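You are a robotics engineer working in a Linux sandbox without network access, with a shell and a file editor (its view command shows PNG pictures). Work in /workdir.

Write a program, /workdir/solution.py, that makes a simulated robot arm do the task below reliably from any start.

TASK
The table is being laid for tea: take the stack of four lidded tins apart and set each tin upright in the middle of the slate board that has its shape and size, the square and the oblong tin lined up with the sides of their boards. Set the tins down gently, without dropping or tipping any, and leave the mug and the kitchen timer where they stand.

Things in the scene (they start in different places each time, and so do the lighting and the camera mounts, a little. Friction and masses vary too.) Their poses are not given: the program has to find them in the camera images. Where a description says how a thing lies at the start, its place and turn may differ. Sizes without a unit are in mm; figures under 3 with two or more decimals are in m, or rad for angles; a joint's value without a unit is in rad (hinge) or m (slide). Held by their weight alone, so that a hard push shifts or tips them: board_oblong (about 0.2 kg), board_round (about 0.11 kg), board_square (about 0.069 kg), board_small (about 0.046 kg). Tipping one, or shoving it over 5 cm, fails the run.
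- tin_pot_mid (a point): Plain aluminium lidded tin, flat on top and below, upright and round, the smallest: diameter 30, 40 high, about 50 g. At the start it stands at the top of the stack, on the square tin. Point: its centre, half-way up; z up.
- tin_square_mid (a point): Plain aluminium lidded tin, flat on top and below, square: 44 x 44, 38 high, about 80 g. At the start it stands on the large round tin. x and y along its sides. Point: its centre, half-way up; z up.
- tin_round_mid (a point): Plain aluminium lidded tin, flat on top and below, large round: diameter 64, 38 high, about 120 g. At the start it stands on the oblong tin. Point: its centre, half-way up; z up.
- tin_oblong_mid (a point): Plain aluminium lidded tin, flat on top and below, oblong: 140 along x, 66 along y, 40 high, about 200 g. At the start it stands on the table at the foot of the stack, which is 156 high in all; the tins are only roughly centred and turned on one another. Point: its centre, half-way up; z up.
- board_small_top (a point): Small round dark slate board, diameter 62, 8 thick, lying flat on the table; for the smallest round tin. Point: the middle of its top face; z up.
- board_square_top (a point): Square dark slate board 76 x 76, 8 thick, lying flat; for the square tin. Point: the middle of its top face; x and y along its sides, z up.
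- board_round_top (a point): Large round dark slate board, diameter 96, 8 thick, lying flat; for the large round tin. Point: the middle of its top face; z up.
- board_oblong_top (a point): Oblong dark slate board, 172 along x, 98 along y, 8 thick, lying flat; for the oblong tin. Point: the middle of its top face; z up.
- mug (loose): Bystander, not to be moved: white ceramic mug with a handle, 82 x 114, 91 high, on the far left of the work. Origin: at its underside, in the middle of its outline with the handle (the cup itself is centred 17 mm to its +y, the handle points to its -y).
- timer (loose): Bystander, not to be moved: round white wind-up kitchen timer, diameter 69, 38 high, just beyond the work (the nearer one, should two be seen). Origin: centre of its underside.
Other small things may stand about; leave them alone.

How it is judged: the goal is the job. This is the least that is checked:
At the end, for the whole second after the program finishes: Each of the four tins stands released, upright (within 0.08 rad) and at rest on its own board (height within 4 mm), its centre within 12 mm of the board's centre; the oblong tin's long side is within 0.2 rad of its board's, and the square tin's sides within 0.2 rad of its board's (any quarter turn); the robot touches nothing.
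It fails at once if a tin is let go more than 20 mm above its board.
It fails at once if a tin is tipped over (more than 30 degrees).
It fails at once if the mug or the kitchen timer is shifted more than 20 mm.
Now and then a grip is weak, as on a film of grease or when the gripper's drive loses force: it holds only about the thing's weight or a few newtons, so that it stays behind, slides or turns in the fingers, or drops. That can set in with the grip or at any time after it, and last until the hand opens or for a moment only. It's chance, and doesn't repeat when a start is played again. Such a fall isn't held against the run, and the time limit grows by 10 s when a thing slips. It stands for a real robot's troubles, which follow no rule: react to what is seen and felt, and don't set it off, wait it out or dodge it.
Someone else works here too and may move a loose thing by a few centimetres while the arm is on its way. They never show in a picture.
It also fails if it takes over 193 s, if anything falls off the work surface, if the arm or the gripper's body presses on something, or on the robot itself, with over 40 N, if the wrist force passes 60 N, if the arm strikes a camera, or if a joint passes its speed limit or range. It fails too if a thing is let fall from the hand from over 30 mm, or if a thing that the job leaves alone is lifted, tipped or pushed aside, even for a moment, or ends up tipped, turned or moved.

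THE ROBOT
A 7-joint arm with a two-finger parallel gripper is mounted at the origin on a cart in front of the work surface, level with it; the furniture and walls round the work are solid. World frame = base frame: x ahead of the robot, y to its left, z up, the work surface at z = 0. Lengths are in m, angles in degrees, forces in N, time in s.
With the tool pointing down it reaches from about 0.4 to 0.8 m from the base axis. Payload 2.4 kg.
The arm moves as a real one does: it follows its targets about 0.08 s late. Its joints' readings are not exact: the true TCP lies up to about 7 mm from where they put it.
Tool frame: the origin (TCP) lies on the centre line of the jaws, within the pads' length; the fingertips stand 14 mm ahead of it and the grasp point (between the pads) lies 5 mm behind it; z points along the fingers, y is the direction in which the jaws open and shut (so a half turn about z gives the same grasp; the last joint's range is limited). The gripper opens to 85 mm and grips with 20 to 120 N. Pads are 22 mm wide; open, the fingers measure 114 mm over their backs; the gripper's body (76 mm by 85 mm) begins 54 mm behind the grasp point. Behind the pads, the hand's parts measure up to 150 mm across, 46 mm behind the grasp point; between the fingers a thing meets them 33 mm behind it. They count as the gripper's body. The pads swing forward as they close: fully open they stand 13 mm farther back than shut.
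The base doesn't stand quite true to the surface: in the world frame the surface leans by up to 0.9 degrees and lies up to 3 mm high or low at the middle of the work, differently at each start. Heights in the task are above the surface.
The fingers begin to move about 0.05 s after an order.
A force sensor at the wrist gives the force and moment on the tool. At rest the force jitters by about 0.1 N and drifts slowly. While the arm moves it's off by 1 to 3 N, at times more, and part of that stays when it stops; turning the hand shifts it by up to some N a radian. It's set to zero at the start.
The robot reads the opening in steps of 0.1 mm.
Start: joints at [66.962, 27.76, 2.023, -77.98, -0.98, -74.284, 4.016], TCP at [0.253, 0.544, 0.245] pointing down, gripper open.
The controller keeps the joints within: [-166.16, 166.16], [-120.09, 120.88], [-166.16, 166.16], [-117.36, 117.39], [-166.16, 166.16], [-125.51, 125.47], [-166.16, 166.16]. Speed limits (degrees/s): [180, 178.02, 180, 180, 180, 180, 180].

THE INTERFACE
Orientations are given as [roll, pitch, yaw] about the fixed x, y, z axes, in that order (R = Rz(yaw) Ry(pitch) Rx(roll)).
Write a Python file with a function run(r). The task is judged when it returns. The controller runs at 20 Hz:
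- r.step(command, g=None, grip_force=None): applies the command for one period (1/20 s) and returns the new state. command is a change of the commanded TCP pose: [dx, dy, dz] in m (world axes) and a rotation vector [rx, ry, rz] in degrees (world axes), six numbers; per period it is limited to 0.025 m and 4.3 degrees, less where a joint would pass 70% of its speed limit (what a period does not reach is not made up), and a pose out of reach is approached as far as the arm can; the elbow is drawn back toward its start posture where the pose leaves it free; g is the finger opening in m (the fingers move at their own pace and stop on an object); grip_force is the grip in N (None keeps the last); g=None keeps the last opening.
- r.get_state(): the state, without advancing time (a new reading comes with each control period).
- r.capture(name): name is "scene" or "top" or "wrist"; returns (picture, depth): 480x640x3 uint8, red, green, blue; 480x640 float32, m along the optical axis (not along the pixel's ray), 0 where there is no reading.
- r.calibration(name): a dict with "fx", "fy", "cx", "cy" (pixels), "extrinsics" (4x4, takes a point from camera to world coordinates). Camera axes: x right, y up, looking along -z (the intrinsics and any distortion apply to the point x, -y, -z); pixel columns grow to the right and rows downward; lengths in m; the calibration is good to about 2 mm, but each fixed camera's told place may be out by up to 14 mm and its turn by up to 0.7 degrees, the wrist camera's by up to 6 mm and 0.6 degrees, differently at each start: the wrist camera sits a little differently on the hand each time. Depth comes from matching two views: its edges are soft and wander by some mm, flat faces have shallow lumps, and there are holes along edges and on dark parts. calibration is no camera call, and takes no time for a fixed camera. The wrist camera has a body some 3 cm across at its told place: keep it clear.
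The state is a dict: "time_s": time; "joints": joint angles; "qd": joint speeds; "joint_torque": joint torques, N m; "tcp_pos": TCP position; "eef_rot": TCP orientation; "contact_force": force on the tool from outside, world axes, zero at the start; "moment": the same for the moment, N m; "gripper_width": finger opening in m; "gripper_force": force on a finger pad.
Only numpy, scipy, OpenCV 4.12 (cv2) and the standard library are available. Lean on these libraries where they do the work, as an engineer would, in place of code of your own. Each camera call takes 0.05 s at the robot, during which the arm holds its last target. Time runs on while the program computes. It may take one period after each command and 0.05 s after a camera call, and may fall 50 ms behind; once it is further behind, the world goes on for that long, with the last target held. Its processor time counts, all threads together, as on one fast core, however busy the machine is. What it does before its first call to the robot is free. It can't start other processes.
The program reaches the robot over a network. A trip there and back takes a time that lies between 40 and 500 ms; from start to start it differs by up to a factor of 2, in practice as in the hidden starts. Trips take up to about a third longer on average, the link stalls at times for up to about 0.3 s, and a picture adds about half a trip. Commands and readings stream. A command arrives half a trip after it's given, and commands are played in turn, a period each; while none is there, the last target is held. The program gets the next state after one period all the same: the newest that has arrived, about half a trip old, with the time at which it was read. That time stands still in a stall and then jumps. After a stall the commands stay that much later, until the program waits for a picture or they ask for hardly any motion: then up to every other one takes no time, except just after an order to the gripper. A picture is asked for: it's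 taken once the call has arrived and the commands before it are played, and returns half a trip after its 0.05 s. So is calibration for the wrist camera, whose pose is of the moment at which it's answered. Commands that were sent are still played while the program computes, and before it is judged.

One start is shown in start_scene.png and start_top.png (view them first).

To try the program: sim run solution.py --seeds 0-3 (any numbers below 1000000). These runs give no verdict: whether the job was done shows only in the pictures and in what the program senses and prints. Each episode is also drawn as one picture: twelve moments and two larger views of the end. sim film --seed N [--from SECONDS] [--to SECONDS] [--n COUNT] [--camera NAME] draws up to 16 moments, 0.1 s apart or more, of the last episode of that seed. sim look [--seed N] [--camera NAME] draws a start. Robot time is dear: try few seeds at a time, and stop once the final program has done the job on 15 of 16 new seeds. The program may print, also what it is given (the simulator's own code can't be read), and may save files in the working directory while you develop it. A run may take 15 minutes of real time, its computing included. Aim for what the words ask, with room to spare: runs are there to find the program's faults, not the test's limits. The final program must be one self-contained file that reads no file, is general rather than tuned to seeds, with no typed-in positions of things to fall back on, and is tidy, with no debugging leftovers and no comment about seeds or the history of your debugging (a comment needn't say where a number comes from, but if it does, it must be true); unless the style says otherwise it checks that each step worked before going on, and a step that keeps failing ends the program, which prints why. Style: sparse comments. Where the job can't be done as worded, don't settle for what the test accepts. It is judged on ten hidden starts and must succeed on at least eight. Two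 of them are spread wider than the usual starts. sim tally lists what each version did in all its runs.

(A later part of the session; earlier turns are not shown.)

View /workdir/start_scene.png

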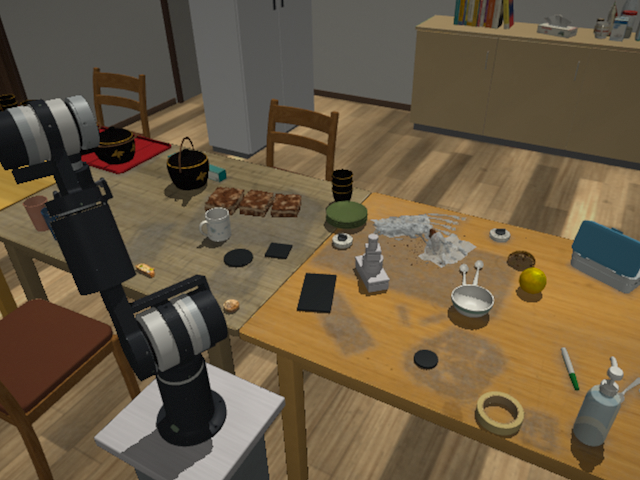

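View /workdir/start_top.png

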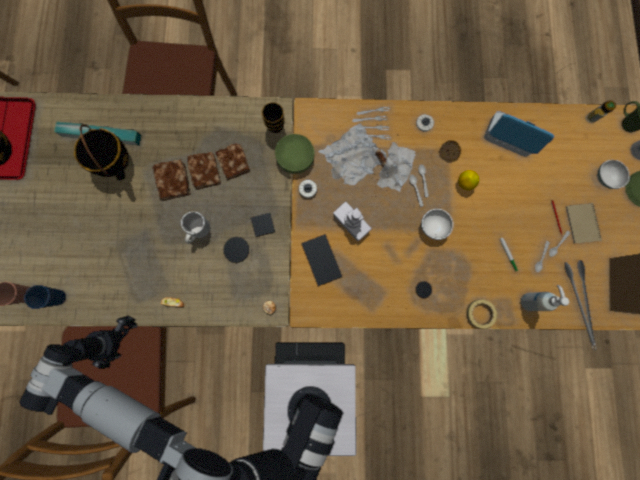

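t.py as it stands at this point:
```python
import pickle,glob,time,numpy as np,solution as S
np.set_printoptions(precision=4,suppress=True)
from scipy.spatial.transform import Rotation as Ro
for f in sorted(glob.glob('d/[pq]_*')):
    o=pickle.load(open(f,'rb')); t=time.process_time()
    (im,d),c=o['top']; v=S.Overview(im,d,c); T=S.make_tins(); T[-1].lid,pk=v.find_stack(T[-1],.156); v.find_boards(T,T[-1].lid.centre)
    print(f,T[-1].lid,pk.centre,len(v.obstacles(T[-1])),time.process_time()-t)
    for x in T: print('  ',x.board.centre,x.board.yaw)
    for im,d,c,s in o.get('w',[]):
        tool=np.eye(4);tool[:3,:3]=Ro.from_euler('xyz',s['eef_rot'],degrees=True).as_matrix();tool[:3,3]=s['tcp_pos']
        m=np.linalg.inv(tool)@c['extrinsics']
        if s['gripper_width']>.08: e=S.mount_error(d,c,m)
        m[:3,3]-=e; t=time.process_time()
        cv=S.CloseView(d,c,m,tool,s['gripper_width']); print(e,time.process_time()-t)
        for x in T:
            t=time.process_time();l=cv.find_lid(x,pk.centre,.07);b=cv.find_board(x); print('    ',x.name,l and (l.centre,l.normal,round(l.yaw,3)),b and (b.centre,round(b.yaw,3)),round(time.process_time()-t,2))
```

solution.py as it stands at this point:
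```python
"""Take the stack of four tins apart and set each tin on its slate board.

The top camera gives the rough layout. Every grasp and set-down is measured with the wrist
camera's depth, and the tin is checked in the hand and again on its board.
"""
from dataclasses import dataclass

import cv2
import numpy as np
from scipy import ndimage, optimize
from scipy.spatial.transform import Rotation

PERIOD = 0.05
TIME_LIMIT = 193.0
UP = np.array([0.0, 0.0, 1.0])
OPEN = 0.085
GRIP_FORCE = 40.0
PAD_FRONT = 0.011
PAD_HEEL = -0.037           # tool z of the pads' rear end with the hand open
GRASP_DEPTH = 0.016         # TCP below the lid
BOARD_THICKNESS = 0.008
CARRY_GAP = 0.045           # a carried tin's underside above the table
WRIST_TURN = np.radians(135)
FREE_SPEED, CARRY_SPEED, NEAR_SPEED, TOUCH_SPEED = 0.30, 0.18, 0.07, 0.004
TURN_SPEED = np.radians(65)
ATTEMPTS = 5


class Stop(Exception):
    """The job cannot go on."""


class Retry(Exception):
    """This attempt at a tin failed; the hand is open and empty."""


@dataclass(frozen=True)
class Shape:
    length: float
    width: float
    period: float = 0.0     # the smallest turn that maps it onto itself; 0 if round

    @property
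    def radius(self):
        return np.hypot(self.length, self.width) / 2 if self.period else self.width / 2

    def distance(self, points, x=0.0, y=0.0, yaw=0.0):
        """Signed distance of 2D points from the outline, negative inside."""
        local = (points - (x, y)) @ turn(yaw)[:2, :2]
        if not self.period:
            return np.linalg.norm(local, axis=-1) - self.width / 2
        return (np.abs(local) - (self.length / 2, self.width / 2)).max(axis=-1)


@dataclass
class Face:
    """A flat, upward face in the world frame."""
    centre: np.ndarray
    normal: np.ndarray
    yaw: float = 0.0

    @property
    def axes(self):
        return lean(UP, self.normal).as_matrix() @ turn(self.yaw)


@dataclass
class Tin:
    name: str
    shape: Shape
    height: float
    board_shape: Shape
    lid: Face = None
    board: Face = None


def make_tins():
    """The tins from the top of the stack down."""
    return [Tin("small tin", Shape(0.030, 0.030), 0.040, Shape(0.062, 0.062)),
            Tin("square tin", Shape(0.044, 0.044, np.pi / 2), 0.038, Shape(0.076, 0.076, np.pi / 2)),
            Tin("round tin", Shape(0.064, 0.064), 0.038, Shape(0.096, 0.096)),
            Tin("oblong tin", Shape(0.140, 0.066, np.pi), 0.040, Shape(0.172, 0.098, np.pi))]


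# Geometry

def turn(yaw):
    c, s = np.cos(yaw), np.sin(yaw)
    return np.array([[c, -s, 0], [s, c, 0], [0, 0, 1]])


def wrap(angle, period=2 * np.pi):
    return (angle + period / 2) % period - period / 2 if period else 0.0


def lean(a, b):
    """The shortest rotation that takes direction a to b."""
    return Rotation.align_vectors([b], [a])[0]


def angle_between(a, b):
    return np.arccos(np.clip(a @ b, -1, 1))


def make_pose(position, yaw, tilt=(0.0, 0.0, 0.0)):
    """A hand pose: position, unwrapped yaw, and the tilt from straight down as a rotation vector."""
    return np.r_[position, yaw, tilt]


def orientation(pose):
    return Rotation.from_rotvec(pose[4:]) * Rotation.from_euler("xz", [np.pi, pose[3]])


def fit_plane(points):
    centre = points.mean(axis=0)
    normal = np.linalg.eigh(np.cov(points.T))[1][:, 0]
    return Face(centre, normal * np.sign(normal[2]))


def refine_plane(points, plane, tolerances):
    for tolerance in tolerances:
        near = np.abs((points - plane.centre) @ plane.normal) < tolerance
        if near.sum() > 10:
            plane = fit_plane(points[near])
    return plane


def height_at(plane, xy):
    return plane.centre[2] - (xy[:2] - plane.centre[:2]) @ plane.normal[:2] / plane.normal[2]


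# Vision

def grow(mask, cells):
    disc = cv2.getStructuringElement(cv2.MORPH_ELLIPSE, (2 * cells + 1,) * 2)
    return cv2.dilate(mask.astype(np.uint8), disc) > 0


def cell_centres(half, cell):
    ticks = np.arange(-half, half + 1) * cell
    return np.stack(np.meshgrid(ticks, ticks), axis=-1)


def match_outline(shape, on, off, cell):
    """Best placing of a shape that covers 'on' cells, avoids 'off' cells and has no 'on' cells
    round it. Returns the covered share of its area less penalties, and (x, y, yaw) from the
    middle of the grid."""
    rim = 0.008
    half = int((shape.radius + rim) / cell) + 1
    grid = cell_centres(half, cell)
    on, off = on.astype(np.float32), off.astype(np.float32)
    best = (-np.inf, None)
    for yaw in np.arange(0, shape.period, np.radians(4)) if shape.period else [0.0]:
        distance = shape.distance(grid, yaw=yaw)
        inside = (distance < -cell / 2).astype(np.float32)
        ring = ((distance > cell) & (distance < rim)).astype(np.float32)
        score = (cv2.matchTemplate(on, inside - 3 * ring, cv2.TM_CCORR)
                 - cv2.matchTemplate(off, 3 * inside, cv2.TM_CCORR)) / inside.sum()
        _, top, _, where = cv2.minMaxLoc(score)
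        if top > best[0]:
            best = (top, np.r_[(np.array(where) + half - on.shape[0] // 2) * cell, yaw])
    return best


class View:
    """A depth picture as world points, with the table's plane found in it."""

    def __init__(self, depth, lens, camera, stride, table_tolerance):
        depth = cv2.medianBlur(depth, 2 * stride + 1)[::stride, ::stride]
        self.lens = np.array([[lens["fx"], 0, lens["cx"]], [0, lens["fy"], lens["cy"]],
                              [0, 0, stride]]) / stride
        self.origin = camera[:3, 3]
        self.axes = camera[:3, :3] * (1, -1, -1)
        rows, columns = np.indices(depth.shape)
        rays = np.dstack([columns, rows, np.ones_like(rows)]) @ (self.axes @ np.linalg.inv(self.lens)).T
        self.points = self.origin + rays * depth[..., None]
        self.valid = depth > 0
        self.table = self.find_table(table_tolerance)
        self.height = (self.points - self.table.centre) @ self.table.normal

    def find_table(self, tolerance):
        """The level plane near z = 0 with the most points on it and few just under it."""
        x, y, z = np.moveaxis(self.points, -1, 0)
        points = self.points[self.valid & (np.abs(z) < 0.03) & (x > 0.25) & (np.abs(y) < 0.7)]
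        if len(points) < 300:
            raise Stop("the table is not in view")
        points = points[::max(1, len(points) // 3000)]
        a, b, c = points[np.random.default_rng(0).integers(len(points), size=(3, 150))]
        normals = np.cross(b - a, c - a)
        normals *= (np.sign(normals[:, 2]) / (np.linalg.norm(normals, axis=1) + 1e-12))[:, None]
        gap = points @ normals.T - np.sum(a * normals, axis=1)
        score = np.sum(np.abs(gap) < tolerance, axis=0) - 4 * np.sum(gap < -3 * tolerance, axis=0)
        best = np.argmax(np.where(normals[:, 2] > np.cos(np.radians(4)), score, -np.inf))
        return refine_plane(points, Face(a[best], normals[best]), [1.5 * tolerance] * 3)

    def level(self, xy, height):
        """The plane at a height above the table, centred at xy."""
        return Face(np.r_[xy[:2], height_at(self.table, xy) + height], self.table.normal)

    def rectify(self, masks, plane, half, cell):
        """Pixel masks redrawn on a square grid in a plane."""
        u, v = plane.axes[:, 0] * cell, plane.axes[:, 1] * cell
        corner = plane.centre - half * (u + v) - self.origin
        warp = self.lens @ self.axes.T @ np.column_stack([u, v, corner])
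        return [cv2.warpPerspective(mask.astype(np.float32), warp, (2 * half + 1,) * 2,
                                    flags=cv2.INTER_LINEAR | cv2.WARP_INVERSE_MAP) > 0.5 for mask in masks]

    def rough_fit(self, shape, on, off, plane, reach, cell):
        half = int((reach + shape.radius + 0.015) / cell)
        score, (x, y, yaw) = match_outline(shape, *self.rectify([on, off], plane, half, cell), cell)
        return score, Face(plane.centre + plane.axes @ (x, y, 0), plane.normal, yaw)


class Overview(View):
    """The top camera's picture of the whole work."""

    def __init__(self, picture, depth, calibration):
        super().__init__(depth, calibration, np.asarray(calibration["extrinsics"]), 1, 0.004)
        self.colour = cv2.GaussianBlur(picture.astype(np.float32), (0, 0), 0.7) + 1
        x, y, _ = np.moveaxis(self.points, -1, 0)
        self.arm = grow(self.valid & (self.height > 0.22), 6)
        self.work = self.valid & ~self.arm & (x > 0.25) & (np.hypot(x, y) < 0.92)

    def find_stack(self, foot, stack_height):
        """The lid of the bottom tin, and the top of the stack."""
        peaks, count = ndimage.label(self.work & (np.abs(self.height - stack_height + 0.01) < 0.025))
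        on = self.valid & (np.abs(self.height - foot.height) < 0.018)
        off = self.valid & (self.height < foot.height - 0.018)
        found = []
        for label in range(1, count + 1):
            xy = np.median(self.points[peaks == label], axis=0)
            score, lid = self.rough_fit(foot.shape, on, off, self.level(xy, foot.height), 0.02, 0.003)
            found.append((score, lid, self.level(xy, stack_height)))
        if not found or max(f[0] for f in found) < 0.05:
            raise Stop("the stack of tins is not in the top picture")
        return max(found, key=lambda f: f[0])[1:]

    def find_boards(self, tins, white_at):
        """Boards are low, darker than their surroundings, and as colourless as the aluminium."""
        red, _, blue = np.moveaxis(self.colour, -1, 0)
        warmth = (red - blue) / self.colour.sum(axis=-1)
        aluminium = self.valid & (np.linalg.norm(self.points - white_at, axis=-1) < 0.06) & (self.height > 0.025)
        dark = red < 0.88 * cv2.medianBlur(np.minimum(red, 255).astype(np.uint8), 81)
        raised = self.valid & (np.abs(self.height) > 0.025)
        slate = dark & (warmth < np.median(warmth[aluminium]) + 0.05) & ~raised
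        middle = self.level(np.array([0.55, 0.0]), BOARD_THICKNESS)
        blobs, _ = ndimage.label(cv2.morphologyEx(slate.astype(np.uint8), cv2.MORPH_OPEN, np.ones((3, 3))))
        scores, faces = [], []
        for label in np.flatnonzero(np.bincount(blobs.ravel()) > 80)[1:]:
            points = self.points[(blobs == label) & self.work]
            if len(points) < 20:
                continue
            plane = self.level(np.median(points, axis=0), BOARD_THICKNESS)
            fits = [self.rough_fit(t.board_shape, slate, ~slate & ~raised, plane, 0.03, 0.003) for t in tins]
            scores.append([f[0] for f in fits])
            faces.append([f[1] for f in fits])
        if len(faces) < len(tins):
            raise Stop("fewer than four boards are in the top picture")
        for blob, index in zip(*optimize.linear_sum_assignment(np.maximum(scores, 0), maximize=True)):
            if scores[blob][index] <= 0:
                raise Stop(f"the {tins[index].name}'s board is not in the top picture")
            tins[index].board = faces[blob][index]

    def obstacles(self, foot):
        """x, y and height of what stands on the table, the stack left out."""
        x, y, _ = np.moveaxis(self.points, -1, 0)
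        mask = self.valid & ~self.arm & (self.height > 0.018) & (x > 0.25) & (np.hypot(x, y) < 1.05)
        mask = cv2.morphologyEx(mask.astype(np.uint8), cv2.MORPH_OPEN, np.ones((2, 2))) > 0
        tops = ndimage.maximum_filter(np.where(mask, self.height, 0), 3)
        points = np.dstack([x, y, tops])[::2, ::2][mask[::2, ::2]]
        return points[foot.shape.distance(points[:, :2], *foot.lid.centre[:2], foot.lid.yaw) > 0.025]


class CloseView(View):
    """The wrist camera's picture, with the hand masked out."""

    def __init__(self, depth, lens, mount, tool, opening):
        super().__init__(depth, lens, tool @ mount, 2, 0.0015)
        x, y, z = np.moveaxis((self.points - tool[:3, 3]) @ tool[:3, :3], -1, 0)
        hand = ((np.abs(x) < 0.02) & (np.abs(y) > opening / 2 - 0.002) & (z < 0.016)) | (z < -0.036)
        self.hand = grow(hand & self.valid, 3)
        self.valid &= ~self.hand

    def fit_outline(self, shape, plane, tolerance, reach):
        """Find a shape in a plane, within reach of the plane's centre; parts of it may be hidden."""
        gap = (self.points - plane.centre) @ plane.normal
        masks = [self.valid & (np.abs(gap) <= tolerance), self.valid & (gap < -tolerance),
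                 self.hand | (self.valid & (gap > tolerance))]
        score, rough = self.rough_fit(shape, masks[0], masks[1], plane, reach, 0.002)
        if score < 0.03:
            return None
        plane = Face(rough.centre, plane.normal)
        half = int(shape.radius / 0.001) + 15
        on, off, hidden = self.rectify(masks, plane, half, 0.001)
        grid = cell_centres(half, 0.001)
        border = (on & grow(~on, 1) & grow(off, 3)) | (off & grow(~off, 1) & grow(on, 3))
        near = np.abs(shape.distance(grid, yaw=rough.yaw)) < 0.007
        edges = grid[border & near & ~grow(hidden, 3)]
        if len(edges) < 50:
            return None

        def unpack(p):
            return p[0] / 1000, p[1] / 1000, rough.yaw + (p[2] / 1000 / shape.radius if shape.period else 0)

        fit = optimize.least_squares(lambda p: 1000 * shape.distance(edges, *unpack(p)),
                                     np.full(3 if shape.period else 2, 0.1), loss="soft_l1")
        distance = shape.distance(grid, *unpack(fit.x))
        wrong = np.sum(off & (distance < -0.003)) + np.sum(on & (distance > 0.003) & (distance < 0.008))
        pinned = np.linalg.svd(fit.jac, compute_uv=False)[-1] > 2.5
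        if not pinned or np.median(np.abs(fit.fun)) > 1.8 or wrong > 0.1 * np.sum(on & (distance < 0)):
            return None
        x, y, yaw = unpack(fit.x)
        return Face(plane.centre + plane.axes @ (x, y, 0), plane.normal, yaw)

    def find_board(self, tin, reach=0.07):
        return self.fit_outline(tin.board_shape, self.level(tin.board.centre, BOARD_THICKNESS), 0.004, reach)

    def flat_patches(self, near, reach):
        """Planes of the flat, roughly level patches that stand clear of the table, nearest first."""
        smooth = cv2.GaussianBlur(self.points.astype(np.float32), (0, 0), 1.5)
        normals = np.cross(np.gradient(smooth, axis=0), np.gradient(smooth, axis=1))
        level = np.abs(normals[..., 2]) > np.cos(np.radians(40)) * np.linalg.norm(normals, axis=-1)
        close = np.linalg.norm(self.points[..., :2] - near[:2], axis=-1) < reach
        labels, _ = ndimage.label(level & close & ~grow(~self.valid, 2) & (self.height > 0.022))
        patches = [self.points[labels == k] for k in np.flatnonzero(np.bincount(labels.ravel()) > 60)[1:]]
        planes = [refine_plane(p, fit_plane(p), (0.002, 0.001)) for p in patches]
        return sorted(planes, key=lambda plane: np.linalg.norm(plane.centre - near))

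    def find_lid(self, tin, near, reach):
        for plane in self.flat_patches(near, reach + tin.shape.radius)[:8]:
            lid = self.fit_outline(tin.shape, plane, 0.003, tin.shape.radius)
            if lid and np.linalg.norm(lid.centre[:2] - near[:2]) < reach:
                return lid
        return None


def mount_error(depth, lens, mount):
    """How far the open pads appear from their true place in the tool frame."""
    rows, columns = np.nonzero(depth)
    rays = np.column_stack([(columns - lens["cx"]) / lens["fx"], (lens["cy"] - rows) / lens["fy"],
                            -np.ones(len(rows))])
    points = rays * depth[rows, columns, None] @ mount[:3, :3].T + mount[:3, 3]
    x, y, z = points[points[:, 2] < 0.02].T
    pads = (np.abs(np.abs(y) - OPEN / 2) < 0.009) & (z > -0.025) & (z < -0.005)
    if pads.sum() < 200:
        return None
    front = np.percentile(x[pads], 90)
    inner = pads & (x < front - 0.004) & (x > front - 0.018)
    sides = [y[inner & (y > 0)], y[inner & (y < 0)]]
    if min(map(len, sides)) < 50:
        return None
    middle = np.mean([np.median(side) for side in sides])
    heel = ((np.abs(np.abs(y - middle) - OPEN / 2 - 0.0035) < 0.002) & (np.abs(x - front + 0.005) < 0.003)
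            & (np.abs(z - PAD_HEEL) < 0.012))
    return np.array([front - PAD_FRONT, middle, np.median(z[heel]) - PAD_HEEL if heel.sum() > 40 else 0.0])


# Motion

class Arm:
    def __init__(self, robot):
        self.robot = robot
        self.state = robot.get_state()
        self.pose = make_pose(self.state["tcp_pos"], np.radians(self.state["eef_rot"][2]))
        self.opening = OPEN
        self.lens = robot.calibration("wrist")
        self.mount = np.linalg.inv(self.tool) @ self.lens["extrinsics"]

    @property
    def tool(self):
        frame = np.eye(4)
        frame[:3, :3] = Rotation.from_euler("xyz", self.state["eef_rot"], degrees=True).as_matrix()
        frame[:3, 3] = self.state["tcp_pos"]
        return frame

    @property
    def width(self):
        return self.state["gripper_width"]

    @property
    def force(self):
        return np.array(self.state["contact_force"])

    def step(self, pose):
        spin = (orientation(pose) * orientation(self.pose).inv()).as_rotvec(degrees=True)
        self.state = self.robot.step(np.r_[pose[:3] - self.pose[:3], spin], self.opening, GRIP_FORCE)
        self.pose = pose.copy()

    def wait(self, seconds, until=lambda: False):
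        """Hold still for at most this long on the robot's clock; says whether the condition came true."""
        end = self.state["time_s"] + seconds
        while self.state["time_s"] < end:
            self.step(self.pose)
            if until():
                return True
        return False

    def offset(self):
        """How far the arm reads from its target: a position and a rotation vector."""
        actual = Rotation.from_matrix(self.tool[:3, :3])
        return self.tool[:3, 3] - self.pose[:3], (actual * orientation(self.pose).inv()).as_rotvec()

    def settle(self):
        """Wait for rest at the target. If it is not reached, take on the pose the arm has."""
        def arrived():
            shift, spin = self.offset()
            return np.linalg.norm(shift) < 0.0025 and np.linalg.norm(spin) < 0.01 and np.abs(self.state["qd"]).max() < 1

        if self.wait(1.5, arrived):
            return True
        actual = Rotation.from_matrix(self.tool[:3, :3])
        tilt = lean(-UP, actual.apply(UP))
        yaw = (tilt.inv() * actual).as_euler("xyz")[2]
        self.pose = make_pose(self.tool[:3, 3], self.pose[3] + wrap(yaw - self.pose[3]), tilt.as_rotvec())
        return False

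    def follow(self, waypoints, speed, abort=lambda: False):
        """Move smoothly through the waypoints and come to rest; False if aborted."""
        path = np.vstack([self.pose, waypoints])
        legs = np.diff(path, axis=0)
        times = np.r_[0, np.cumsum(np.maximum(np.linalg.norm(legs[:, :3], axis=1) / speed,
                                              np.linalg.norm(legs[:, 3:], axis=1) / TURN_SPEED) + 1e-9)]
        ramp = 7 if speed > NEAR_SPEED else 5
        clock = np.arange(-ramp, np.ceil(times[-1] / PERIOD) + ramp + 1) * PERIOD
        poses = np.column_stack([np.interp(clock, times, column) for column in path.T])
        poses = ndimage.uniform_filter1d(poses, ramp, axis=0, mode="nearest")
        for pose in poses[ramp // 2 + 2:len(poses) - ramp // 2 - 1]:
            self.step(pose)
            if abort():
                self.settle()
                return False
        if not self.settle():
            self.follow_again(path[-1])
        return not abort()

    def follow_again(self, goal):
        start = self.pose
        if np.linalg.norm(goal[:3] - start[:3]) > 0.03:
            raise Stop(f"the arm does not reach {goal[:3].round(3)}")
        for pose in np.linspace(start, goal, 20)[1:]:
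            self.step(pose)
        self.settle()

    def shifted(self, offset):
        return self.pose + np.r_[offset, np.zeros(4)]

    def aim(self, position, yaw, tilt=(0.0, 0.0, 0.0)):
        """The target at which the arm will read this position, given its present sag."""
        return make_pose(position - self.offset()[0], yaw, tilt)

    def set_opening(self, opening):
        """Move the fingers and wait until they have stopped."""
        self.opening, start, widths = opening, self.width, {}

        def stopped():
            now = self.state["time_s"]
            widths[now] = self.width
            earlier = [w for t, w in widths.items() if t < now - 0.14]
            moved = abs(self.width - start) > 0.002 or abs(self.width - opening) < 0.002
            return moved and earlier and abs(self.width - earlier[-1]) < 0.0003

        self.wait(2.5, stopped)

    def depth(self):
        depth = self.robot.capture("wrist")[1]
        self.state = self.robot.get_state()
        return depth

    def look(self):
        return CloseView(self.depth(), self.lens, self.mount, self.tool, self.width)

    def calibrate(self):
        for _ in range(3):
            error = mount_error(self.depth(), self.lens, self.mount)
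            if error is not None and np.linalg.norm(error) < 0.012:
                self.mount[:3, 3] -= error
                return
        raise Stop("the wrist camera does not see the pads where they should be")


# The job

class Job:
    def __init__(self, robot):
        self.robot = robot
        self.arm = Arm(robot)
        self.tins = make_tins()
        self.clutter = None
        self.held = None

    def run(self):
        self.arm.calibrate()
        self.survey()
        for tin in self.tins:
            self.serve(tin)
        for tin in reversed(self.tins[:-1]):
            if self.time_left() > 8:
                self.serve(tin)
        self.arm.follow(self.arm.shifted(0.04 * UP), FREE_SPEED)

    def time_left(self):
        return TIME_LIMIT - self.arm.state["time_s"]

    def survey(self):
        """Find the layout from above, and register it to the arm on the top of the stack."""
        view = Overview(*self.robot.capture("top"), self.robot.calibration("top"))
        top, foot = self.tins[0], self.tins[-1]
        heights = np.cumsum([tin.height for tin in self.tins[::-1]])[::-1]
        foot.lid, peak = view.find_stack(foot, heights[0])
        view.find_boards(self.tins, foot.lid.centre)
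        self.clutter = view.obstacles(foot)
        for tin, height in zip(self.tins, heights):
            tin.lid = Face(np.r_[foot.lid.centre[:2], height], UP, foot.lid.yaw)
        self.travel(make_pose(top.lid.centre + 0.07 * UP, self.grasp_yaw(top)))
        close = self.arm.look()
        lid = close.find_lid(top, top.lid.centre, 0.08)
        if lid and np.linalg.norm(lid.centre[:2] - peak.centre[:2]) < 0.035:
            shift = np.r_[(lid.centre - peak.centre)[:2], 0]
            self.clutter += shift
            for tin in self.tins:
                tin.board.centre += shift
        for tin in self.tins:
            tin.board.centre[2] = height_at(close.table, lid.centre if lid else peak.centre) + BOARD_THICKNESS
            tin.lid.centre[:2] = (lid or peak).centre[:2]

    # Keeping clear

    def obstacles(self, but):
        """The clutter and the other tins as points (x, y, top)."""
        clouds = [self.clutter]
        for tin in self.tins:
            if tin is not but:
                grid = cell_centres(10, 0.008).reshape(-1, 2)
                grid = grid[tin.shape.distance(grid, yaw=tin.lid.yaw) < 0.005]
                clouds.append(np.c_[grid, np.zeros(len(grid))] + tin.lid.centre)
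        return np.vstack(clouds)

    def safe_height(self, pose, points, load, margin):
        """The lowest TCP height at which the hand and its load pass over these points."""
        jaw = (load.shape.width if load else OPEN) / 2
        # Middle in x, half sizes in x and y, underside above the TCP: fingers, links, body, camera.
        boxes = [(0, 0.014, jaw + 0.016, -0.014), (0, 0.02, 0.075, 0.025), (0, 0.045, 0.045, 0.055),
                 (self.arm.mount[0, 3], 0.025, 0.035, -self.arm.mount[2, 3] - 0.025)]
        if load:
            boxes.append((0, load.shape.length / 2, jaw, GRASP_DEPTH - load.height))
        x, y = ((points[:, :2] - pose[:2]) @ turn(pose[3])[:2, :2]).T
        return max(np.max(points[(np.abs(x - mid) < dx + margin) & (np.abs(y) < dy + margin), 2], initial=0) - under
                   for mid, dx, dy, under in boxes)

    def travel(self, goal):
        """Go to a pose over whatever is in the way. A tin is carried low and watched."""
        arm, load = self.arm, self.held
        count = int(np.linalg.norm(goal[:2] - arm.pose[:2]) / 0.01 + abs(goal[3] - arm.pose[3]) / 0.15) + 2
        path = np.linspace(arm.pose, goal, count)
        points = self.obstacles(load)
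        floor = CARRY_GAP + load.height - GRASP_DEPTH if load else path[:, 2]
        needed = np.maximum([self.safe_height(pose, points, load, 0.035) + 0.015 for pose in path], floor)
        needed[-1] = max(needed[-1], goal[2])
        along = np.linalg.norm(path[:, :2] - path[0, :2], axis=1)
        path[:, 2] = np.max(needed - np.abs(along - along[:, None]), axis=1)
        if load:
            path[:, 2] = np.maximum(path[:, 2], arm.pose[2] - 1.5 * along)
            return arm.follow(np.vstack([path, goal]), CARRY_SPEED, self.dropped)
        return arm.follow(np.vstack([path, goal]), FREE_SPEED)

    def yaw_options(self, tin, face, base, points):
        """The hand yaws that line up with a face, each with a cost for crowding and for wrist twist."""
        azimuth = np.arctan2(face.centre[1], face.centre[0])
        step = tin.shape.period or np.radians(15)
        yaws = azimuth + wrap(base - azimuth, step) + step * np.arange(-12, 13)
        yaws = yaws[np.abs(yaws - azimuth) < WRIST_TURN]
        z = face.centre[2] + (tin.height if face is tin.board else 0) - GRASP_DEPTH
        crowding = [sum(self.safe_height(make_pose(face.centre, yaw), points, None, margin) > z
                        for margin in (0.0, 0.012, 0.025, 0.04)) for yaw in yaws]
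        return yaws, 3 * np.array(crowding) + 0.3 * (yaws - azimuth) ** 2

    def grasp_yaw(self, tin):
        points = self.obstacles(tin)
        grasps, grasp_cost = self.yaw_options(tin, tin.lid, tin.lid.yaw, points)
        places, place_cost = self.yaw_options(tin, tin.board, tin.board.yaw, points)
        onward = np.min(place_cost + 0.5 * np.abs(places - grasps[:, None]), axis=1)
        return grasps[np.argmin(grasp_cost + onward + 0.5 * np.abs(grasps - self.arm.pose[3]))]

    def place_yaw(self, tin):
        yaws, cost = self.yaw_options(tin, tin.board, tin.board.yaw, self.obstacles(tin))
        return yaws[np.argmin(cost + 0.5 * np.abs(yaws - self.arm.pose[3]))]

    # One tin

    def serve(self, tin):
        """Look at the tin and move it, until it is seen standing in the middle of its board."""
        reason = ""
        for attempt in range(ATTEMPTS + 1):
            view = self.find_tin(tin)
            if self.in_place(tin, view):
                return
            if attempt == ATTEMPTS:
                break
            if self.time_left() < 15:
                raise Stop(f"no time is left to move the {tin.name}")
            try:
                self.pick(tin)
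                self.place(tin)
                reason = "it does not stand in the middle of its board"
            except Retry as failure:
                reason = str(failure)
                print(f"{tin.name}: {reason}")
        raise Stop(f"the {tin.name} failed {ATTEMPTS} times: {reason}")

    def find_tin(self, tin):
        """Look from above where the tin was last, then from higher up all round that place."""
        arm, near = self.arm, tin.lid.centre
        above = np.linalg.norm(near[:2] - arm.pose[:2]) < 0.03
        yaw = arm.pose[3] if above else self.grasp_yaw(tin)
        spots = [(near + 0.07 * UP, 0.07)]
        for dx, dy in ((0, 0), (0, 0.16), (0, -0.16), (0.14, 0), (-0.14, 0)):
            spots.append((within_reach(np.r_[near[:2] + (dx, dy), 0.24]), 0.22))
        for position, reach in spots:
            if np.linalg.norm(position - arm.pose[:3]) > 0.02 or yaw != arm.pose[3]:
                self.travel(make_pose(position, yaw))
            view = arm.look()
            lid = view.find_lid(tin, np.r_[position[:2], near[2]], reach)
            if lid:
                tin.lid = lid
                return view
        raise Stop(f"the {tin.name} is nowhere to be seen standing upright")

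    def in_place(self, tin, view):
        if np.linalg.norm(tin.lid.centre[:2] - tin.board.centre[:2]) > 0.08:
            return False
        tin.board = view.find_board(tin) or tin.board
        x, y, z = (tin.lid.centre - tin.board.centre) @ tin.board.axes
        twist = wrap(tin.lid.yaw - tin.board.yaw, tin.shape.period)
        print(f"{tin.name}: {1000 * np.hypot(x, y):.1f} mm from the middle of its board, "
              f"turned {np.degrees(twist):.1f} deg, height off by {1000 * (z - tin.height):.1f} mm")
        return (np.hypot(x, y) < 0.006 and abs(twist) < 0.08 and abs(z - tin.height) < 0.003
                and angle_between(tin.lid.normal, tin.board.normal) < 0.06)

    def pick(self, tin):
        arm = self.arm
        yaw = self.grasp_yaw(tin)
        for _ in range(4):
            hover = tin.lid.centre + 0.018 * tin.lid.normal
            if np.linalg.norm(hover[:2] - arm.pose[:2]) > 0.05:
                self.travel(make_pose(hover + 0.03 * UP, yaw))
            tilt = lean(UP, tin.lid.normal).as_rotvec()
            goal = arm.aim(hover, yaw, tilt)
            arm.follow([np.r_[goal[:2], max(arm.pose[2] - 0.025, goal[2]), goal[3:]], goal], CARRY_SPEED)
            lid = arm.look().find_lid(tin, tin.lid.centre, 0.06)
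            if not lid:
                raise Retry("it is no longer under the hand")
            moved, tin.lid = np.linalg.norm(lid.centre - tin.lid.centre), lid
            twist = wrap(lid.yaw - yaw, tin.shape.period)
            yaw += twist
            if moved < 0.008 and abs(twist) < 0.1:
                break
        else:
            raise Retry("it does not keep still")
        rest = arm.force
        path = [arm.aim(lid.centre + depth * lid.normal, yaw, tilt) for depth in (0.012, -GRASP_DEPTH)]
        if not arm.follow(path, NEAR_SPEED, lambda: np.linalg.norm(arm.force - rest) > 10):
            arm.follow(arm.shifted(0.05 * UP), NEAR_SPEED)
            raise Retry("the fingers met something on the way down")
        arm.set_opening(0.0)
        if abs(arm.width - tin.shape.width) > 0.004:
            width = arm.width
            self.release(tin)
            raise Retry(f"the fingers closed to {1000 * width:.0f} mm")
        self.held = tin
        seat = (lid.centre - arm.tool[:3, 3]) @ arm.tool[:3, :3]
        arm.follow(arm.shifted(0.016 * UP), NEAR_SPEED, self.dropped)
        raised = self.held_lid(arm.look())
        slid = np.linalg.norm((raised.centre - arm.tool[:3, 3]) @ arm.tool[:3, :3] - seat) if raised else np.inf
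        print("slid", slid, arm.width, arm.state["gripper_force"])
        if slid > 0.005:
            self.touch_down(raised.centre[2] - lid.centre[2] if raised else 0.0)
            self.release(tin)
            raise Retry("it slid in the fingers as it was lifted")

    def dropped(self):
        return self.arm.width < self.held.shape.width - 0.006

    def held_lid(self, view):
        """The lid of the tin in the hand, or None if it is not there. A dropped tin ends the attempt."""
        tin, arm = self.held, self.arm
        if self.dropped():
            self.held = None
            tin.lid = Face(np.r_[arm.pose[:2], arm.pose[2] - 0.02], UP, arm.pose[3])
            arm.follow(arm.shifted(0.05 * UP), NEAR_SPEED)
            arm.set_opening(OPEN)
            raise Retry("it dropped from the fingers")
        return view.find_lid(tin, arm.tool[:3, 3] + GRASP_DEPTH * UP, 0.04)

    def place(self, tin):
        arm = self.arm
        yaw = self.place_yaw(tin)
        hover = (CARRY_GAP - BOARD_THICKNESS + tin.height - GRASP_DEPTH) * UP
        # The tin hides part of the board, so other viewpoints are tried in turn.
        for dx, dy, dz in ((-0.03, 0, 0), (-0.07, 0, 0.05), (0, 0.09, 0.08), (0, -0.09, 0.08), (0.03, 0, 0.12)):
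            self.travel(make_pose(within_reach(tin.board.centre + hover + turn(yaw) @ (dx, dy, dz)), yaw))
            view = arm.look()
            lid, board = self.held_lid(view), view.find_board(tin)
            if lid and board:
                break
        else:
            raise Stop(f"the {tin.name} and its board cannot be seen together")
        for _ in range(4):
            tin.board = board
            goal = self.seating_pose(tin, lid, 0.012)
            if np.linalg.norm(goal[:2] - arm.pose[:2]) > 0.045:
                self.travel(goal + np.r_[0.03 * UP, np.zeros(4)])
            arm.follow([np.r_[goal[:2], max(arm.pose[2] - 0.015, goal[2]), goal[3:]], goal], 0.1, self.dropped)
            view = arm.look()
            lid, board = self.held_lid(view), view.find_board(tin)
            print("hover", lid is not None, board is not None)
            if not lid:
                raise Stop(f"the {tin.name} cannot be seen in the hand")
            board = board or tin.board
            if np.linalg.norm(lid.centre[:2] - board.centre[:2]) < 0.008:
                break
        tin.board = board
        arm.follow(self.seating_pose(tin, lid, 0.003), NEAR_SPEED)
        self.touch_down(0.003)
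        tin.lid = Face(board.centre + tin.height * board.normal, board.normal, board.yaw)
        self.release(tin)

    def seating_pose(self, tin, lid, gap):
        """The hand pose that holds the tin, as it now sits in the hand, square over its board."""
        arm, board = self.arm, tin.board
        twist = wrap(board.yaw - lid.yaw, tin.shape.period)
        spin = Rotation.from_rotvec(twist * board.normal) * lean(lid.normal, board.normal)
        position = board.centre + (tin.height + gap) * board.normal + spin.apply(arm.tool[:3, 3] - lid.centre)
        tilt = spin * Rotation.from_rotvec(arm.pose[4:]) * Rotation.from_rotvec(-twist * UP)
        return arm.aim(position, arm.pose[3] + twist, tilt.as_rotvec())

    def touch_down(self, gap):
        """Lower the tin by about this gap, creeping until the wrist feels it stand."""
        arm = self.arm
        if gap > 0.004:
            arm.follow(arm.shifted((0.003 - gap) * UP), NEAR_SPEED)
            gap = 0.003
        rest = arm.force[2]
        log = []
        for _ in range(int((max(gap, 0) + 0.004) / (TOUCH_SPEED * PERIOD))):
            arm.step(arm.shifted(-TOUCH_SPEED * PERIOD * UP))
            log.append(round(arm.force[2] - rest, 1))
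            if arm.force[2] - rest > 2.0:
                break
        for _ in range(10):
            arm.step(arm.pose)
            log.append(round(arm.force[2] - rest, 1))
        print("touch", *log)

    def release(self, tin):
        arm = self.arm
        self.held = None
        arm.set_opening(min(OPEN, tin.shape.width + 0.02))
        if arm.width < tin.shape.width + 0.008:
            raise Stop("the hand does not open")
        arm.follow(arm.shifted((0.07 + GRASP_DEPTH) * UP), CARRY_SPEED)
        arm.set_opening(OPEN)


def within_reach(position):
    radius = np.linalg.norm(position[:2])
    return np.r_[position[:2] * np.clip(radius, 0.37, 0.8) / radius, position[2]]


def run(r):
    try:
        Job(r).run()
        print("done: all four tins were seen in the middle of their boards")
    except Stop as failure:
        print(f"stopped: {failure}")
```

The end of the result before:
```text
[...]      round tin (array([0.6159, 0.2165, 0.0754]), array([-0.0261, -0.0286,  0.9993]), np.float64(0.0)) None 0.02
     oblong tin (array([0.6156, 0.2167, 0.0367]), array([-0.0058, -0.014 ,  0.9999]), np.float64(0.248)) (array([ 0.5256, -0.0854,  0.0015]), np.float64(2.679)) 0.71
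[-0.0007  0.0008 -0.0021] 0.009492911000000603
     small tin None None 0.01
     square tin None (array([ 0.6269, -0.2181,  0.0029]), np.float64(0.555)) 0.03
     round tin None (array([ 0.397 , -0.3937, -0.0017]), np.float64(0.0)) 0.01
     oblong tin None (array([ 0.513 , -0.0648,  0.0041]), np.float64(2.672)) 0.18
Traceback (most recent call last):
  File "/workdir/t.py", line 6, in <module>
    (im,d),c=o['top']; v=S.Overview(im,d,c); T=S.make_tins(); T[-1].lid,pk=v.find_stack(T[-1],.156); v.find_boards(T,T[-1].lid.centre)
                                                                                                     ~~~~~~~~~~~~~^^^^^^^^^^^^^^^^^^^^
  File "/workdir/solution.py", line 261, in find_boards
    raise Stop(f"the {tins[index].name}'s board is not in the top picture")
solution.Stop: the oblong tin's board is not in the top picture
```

```bash
cd /workdir; cat > t2.py <<'E'
import pickle,glob,time,numpy as np,solution as S,cv2
from scipy import optimize
np.set_printoptions(precision=2,suppress=True)
f0=optimize.linear_sum_assignment
def f1(a,**k): print(a); return f0(a,**k)
S.optimize.linear_sum_assignment=f1
l0=S.ndimage.label;ims=[]
def l1(a):
    if a.dtype==np.uint8: ims.append(np.where(a[...,None]>0,(0,0,255),im[...,::-1]).astype(np.uint8)[90:360,120:520])
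    return l0(a)
S.ndimage.label=l1
for f in sorted(glob.glob('d/[pq]_*')):
    o=pickle.load(open(f,'rb'))
    (im,d),c=o['top']; v=S.Overview(im,d,c); T=S.make_tins(); T[-1].lid,pk=v.find_stack(T[-1],.156)
    try:v.find_boards(T,T[-1].lid.centre)
    except S.Stop as e: print(e)
cv2.imwrite('a.png',cv2.resize(np.vstack([np.hstack(ims[:2]),np.hstack(ims[2:])]),None,fx=2,fy=2))
E
python3 t2.py
```

View /workdir/a.png

```text
[[0.13 0.43 0.6  0.85]
 [0.14 0.   0.   0.  ]
 [0.35 0.74 0.43 0.  ]
 [0.35 0.7  0.   0.  ]]
[[0.14 0.41 0.58 0.94]
 [0.32 0.76 0.51 0.  ]
 [0.39 0.92 0.18 0.  ]
 [0.2  0.   0.   0.  ]]
[[0.46 0.35 0.   0.  ]
 [0.14 0.55 0.6  0.57]
 [0.93 0.   0.   0.  ]
 [0.34 0.76 0.47 0.  ]]
[[0.11 0.6  0.57 0.42]
 [0.33 0.74 0.8  0.  ]
 [0.03 0.   0.   0.  ]
 [0.49 0.16 0.   0.  ]]
the oblong tin's board is not in the top picture
```

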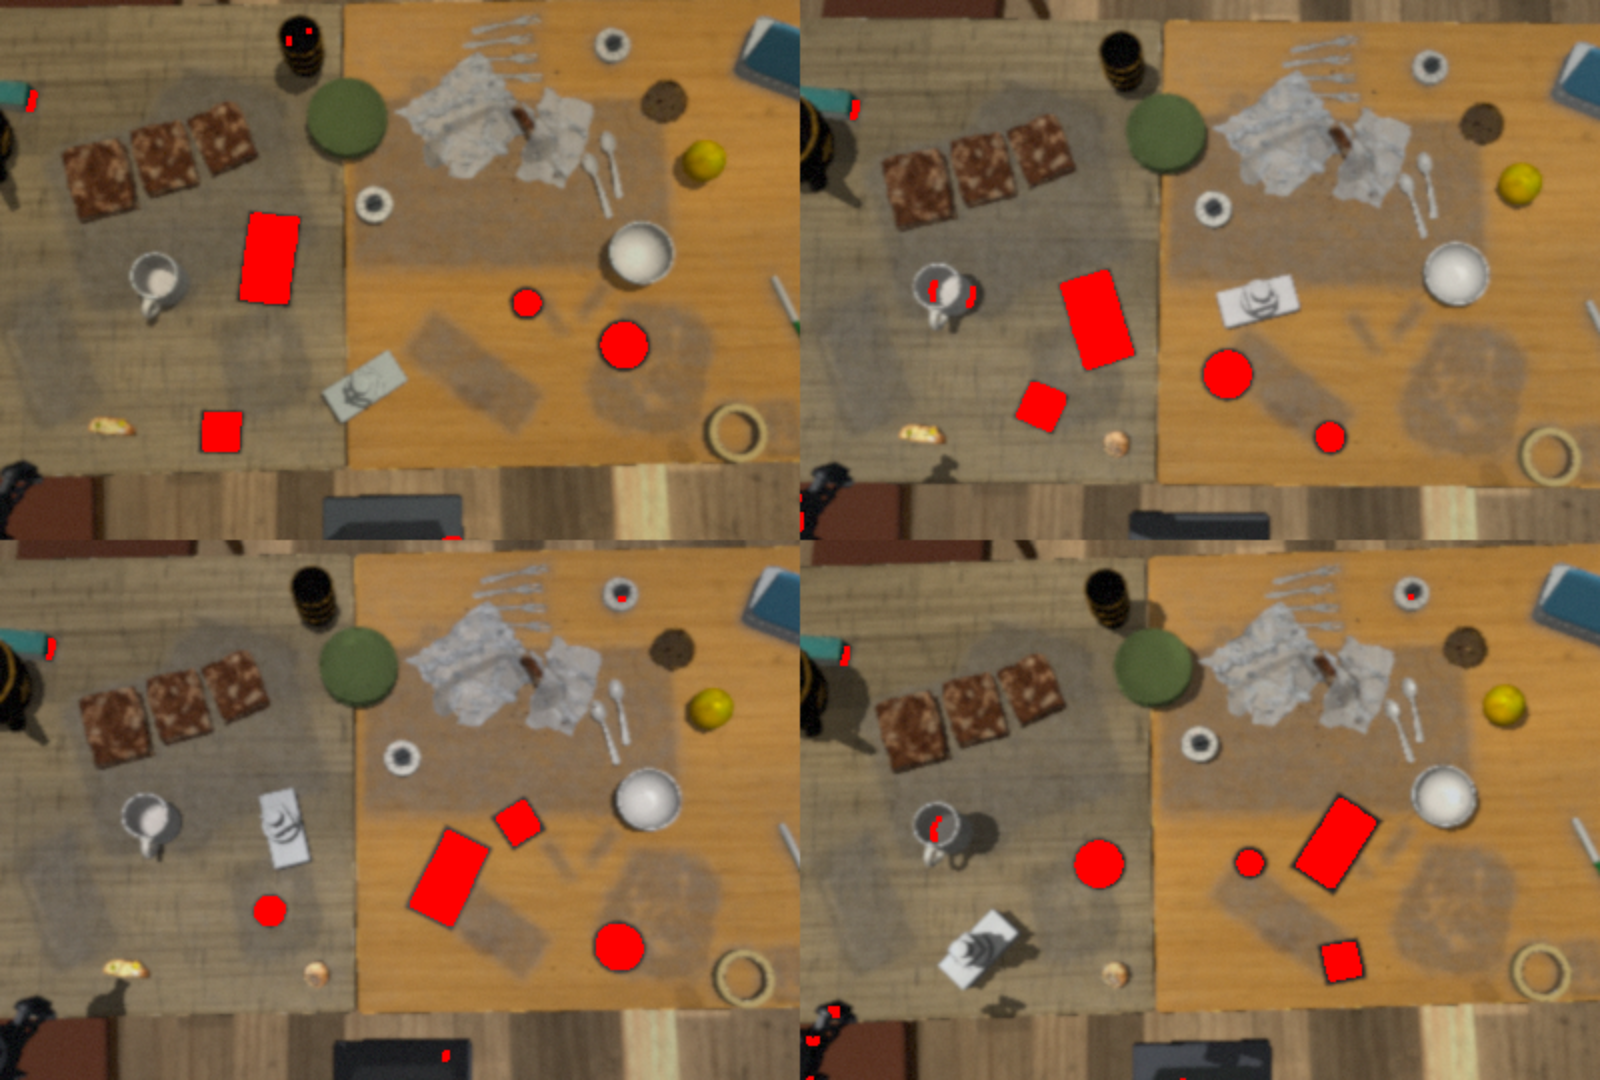

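```bash
cd /workdir; cat > ed.py <<'E'
import re
s=open('solution.py').read()
a=s.index('        dark = red < 0.88'); b=s.index('    def obstacles(self, foot)')
s=s[:a]+'''        around = cv2.medianBlur(np.minimum(red, 255).astype(np.uint8), 81)
        raised = self.valid & (np.abs(self.height) > 0.025)
        slate = (red < 0.88 * around) & (warmth < np.median(warmth[aluminium]) + 0.05) & ~raised
        blobs, _ = ndimage.label(cv2.morphologyEx(slate.astype(np.uint8), cv2.MORPH_OPEN, np.ones((3, 3))))
        grid, overlaps, faces = cell_centres(60, 0.002), [], []
        for label in np.flatnonzero(np.bincount(blobs.ravel()) > 60)[1:]:
            blob = blobs == label
            if np.sum(blob & self.work) < 10:
                continue
            plane = self.level(np.median(self.points[blob & self.work], axis=0), BOARD_THICKNESS)
            blob |= grow(blob, 2) & (red < (np.median(red[blob]) + np.median(around[blob])) / 2)
            area = self.rectify([blob], plane, 60, 0.002)[0]
            if not area.any():
                continue
            middle, (along, across), angle = cv2.minAreaRect(grid[area].astype(np.float32))
            yaw = np.radians(angle + (90 if along < across else 0))
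            models = [tin.board_shape.distance(grid, *middle, yaw) < 0 for tin in tins]
            overlaps.append([np.sum(area & model) / np.sum(area | model) for model in models])
            faces.append(Face(plane.centre + plane.axes @ (*middle, 0), plane.normal, yaw))
        if len(faces) < len(tins):
            raise Stop("fewer than four boards are in the top picture")
        for blob, index in zip(*optimize.linear_sum_assignment(overlaps, maximize=True)):
            if overlaps[blob][index] < 0.5:
                raise Stop(f"the {tins[index].name}'s board is not in the top picture")
            tins[index].board = faces[blob]

'''+s[b:]
s=s.replace("self.rough_fit(shape, masks[0], masks[1], plane, reach, 0.002)","self.rough_fit(shape, masks[0], masks[1], plane, reach, max(0.002, shape.radius / 30))")
s=s.replace("np.radians(4)) if shape.period","np.radians(5)) if shape.period")
s=s.replace("wrong > 0.1 * np.sum","wrong > 0.03 * np.sum")
a=s.index('    def find_lid('); b=s.index('def mount_error')
s=s[:a]+'''    def find_lid(self, tin, near, reach, rise=0.025):
        """The tin's lid, within a horizontal reach and a vertical rise of a point."""
        for plane in self.flat_patches(near, reach + tin.shape.radius):
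            if abs(height_at(plane, near if reach < 0.1 else plane.centre) - near[2]) < rise:
                lid = self.fit_outline(tin.shape, plane, 0.003, 0.8 * tin.shape.radius)
                if lid and np.linalg.norm(lid.centre[:2] - near[:2]) < reach:
                    return lid
        return None


'''.replace("height_at(plane, near if reach < 0.1 else plane.centre)","plane.centre[2]")+s[b:]
s=s.replace("spots = [(near + 0.07 * UP, 0.07)]","spots = [(near + 0.07 * UP, 0.07, 0.025)]").replace("0.24]), 0.22))","0.24]), 0.22, 0.2))").replace("for position, reach in spots","for position, reach, rise in spots").replace("near[2]], reach)","near[2]], reach, rise)")
s=s.replace("GRASP_DEPTH * UP, 0.04)","GRASP_DEPTH * UP, 0.04, 0.035)")
open('solution.py','w').write(s)
E
python3 ed.py; sed -i 's/cv.find_lid(x,pk.centre,.07)/cv.find_lid(x,pk.centre,.07,.2)/' t.py;  OMP_NUM_THREADS=1 python3 t.py | sed 's/array//g;s/np.float64//g' | tail -50; python3 t2.py 2>&1 | head -20
```

```text
[-0.0007  0.0008 -0.0021] 0.009374010000000155
     small tin (([0.6153, 0.2157, 0.1524]), ([ 0.0125, -0.0205,  0.9997]), (0.0)) (([0.4655, 0.2449, 0.0038]), (0.0)) 0.02
     square tin (([0.6156, 0.2142, 0.1124]), ([ 0.0002, -0.0129,  0.9999]), (0.562)) None 0.07
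     round tin (([0.6159, 0.2165, 0.0754]), ([-0.0261, -0.0286,  0.9993]), (0.0)) None 0.02
     oblong tin (([0.6156, 0.2166, 0.0367]), ([-0.0058, -0.014 ,  0.9999]), (0.246)) (([ 0.5257, -0.0853,  0.0015]), (2.679)) 0.29
[-0.0007  0.0008 -0.0021] 0.007527898999999394
     small tin None None 0.01
     square tin None (([ 0.6268, -0.2181,  0.0029]), (0.554)) 0.02
     round tin None (([ 0.3969, -0.3938, -0.0017]), (0.0)) 0.01
     oblong tin None (([ 0.513 , -0.0647,  0.0041]), (2.672)) 0.06
d/q_391.pkl Face(centre=([0.4162, 0.3965, 0.0532]), normal=([-0.0055, -0.0129,  0.9999]), yaw=(2.356194490192345)) [0.4132 0.3935 0.1691] 2694 0.17576680099999997
   [ 0.5602 -0.0983  0.0156] 1.5707963267948966
   [ 0.3755 -0.2592  0.0125] 1.7454685353193407
   [0.5684 0.1826 0.0193] 0.7853984297135573
   [ 0.5941 -0.2624  0.0136] 2.533790649856614
[-0.0056  0.0013  0.0013] 0.006319008000000181
     small tin (([0.3982, 0.3945, 0.1571]), ([ 0.0005, -0.005 ,  1.    ]), (0.0)) None 0.01
     square tin (([0.3974, 0.3972, 0.1172]), ([ 0.0175, -0.0016,  0.9998]), (0.766)) None 0.06
     round tin (([0.3969, 0.3983, 0.0791]), ([ 0.0053, -0.0188,  0.9998]), (0.0)) (([0.5524, 0.1853, 0.0068]), (0.0)) 0.02
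     oblong tin (([0.3995, 0.3977, 0.041 ]), ([ 0.0005, -0.0028,  1.    ]), (2.387)) None 0.24
[-0.0056  0.0013  0.0012] 0.0068662580000005136
     small tin (([0.3989, 0.3943, 0.1567]), ([ 0.0017, -0.0027,  1.    ]), (0.0)) None 0.01
     square tin (([0.3978, 0.3974, 0.1168]), ([ 0.0115, -0.0029,  0.9999]), (0.737)) None 0.05
     round tin (([0.397 , 0.398 , 0.0791]), ([ 0.0203, -0.0082,  0.9998]), (0.0)) (([0.5522, 0.1857, 0.0065]), (0.0)) 0.02
     oblong tin (([0.3996, 0.3974, 0.0408]), ([ 0.0047, -0.0037,  1.    ]), (2.39)) None 0.31
[-0.0055  0.0013  0.0013] 0.007051598000000325
     small tin (([0.398 , 0.3957, 0.157 ]), ([ 0.0006, -0.0135,  0.9999]), (0.0)) None 0.01
     square tin (([0.3986, 0.398 , 0.1171]), ([ 0.0014, -0.0091,  1.    ]), (0.754)) None 0.05
     round tin (([0.3985, 0.3981, 0.0787]), ([-0.0193, -0.0132,  0.9997]), (0.0)) None 0.02
     oblong tin (([0.4003, 0.3988, 0.0412]), ([-0.0011, -0.0102,  0.9999]), (2.369)) None 0.31
[-0.0055  0.0013  0.0011] 0.006739048000000025
     small tin (([0.3978, 0.3949, 0.1568]), ([ 0.0105, -0.01  ,  0.9999]), (0.0)) None 0.01
     square tin (([0.3973, 0.3981, 0.1171]), ([ 0.019 , -0.0235,  0.9995]), (0.748)) None 0.05
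     round tin (([0.3968, 0.4001, 0.0789]), ([ 0.0075, -0.0109,  0.9999]), (0.0)) None 0.02
     oblong tin (([0.3986, 0.3994, 0.0409]), ([ 0.006 , -0.0097,  0.9999]), (2.36)) None 0.29
[-0.0055  0.0013  0.0011] 0.006608077000000101
     small tin (([0.398 , 0.3944, 0.1569]), ([-0.0072, -0.0133,  0.9999]), (0.0)) None 0.01
     square tin (([0.3975, 0.3967, 0.1168]), ([-0.0057, -0.0189,  0.9998]), (0.741)) None 0.05
     round tin (([0.3969, 0.3978, 0.0792]), ([ 0.0077, -0.0106,  0.9999]), (0.0)) (([0.5524, 0.1852, 0.0067]), (0.0)) 0.02
     oblong tin (([0.3994, 0.397 , 0.0411]), ([ 0.0053, -0.0042,  1.    ]), (2.39)) None 0.26
[-0.0055  0.0013  0.0011] 0.006785237999999971
     small tin None (([ 0.5498, -0.0948,  0.0058]), (0.0)) 0.01
     square tin None None 0.04
     round tin None (([0.5543, 0.1846, 0.007 ]), (0.0)) 0.01
     oblong tin (([0.4021, 0.3973, 0.0416]), ([ 0.0043, -0.0144,  0.9999]), (2.393)) None 0.12
[-0.0055  0.0013  0.0011] 0.009145921000000001
     small tin None (([ 0.5524, -0.0966,  0.0054]), (0.0)) 0.01
     square tin None (([ 0.3675, -0.2589,  0.0035]), (0.149)) 0.03
     round tin None None 0.01
     oblong tin None (([ 0.5854, -0.2591,  0.0036]), (2.524)) 0.07
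[[np.float64(0.18094782192436573), np.float64(0.3456199138343705), np.float64(0.43322163714696027), np.float64(0.9678856071261135)], [np.float64(0.9153439153439153), np.float64(0.49288762446657186), np.float64(0.38329646017699115), np.float64(0.16638655462184873)], [np.float64(0.41065482796892344), np.float64(0.766050054406964), np.float64(0.9576547231270358), np.float64(0.42762221167536785)], [np.float64(0.5364989369241673), np.float64(0.9265003371544167), np.float64(0.7651888341543513), np.float64(0.3343601895734597)]]
[[np.float64(0.1815126050420168), np.float64(0.346218487394958), np.float64(0.4331332533013205), np.float64(0.9736222326895903)], [np.float64(0.4187465335551858), np.float64(0.7703583061889251), np.float64(0.9614340032590983), np.float64(0.42224824355971896)], [np.float64(0.5013227513227513), np.float64(0.9447731755424064), np.float64(0.7914870689655172), np.float64(0.35905960579434815)], [np.float64(0.9399477806788512), np.float64(0.5166204986149584), np.float64(0.41352549889135254), np.float64(0.17702895111532985)]]
[[np.float64(0.5485756026296567), np.float64(0.9333333333333333), np.float64(0.7486248624862486), np.float64(0.32533269961977185)], [np.float64(0.18503067484662578), np.float64(0.35042944785276076), np.float64(0.44515337423312884), np.float64(0.9565012932047966)], [np.float64(0.9459798994974874), np.float64(0.5440771349862259), np.float64(0.43622308117062397), np.float64(0.18733696940953284)], [np.float64(0.4247191011235955), np.float64(0.7681718061674009), np.float64(0.9606557377049181), np.float64(0.4229033024471371)]]
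[[np.float64(0.18989241931448586), np.float64(0.3612709532149112), np.float64(0.45147573786893447), np.float64(0.9475557664926436)], [np.float64(0.41156840934371525), np.float64(0.7641873278236915), np.float64(0.9661572052401747), np.float64(0.43076185912793485)], [np.float64(0.9422043010752689), np.float64(0.48822714681440443), np.float64(0.39079822616407983), np.float64(0.16729947793070718)], [np.float64(0.5502183406113537), np.float64(0.9407305306685044), np.float64(0.74807903402854), np.float64(0.3265985262657476)]]
```

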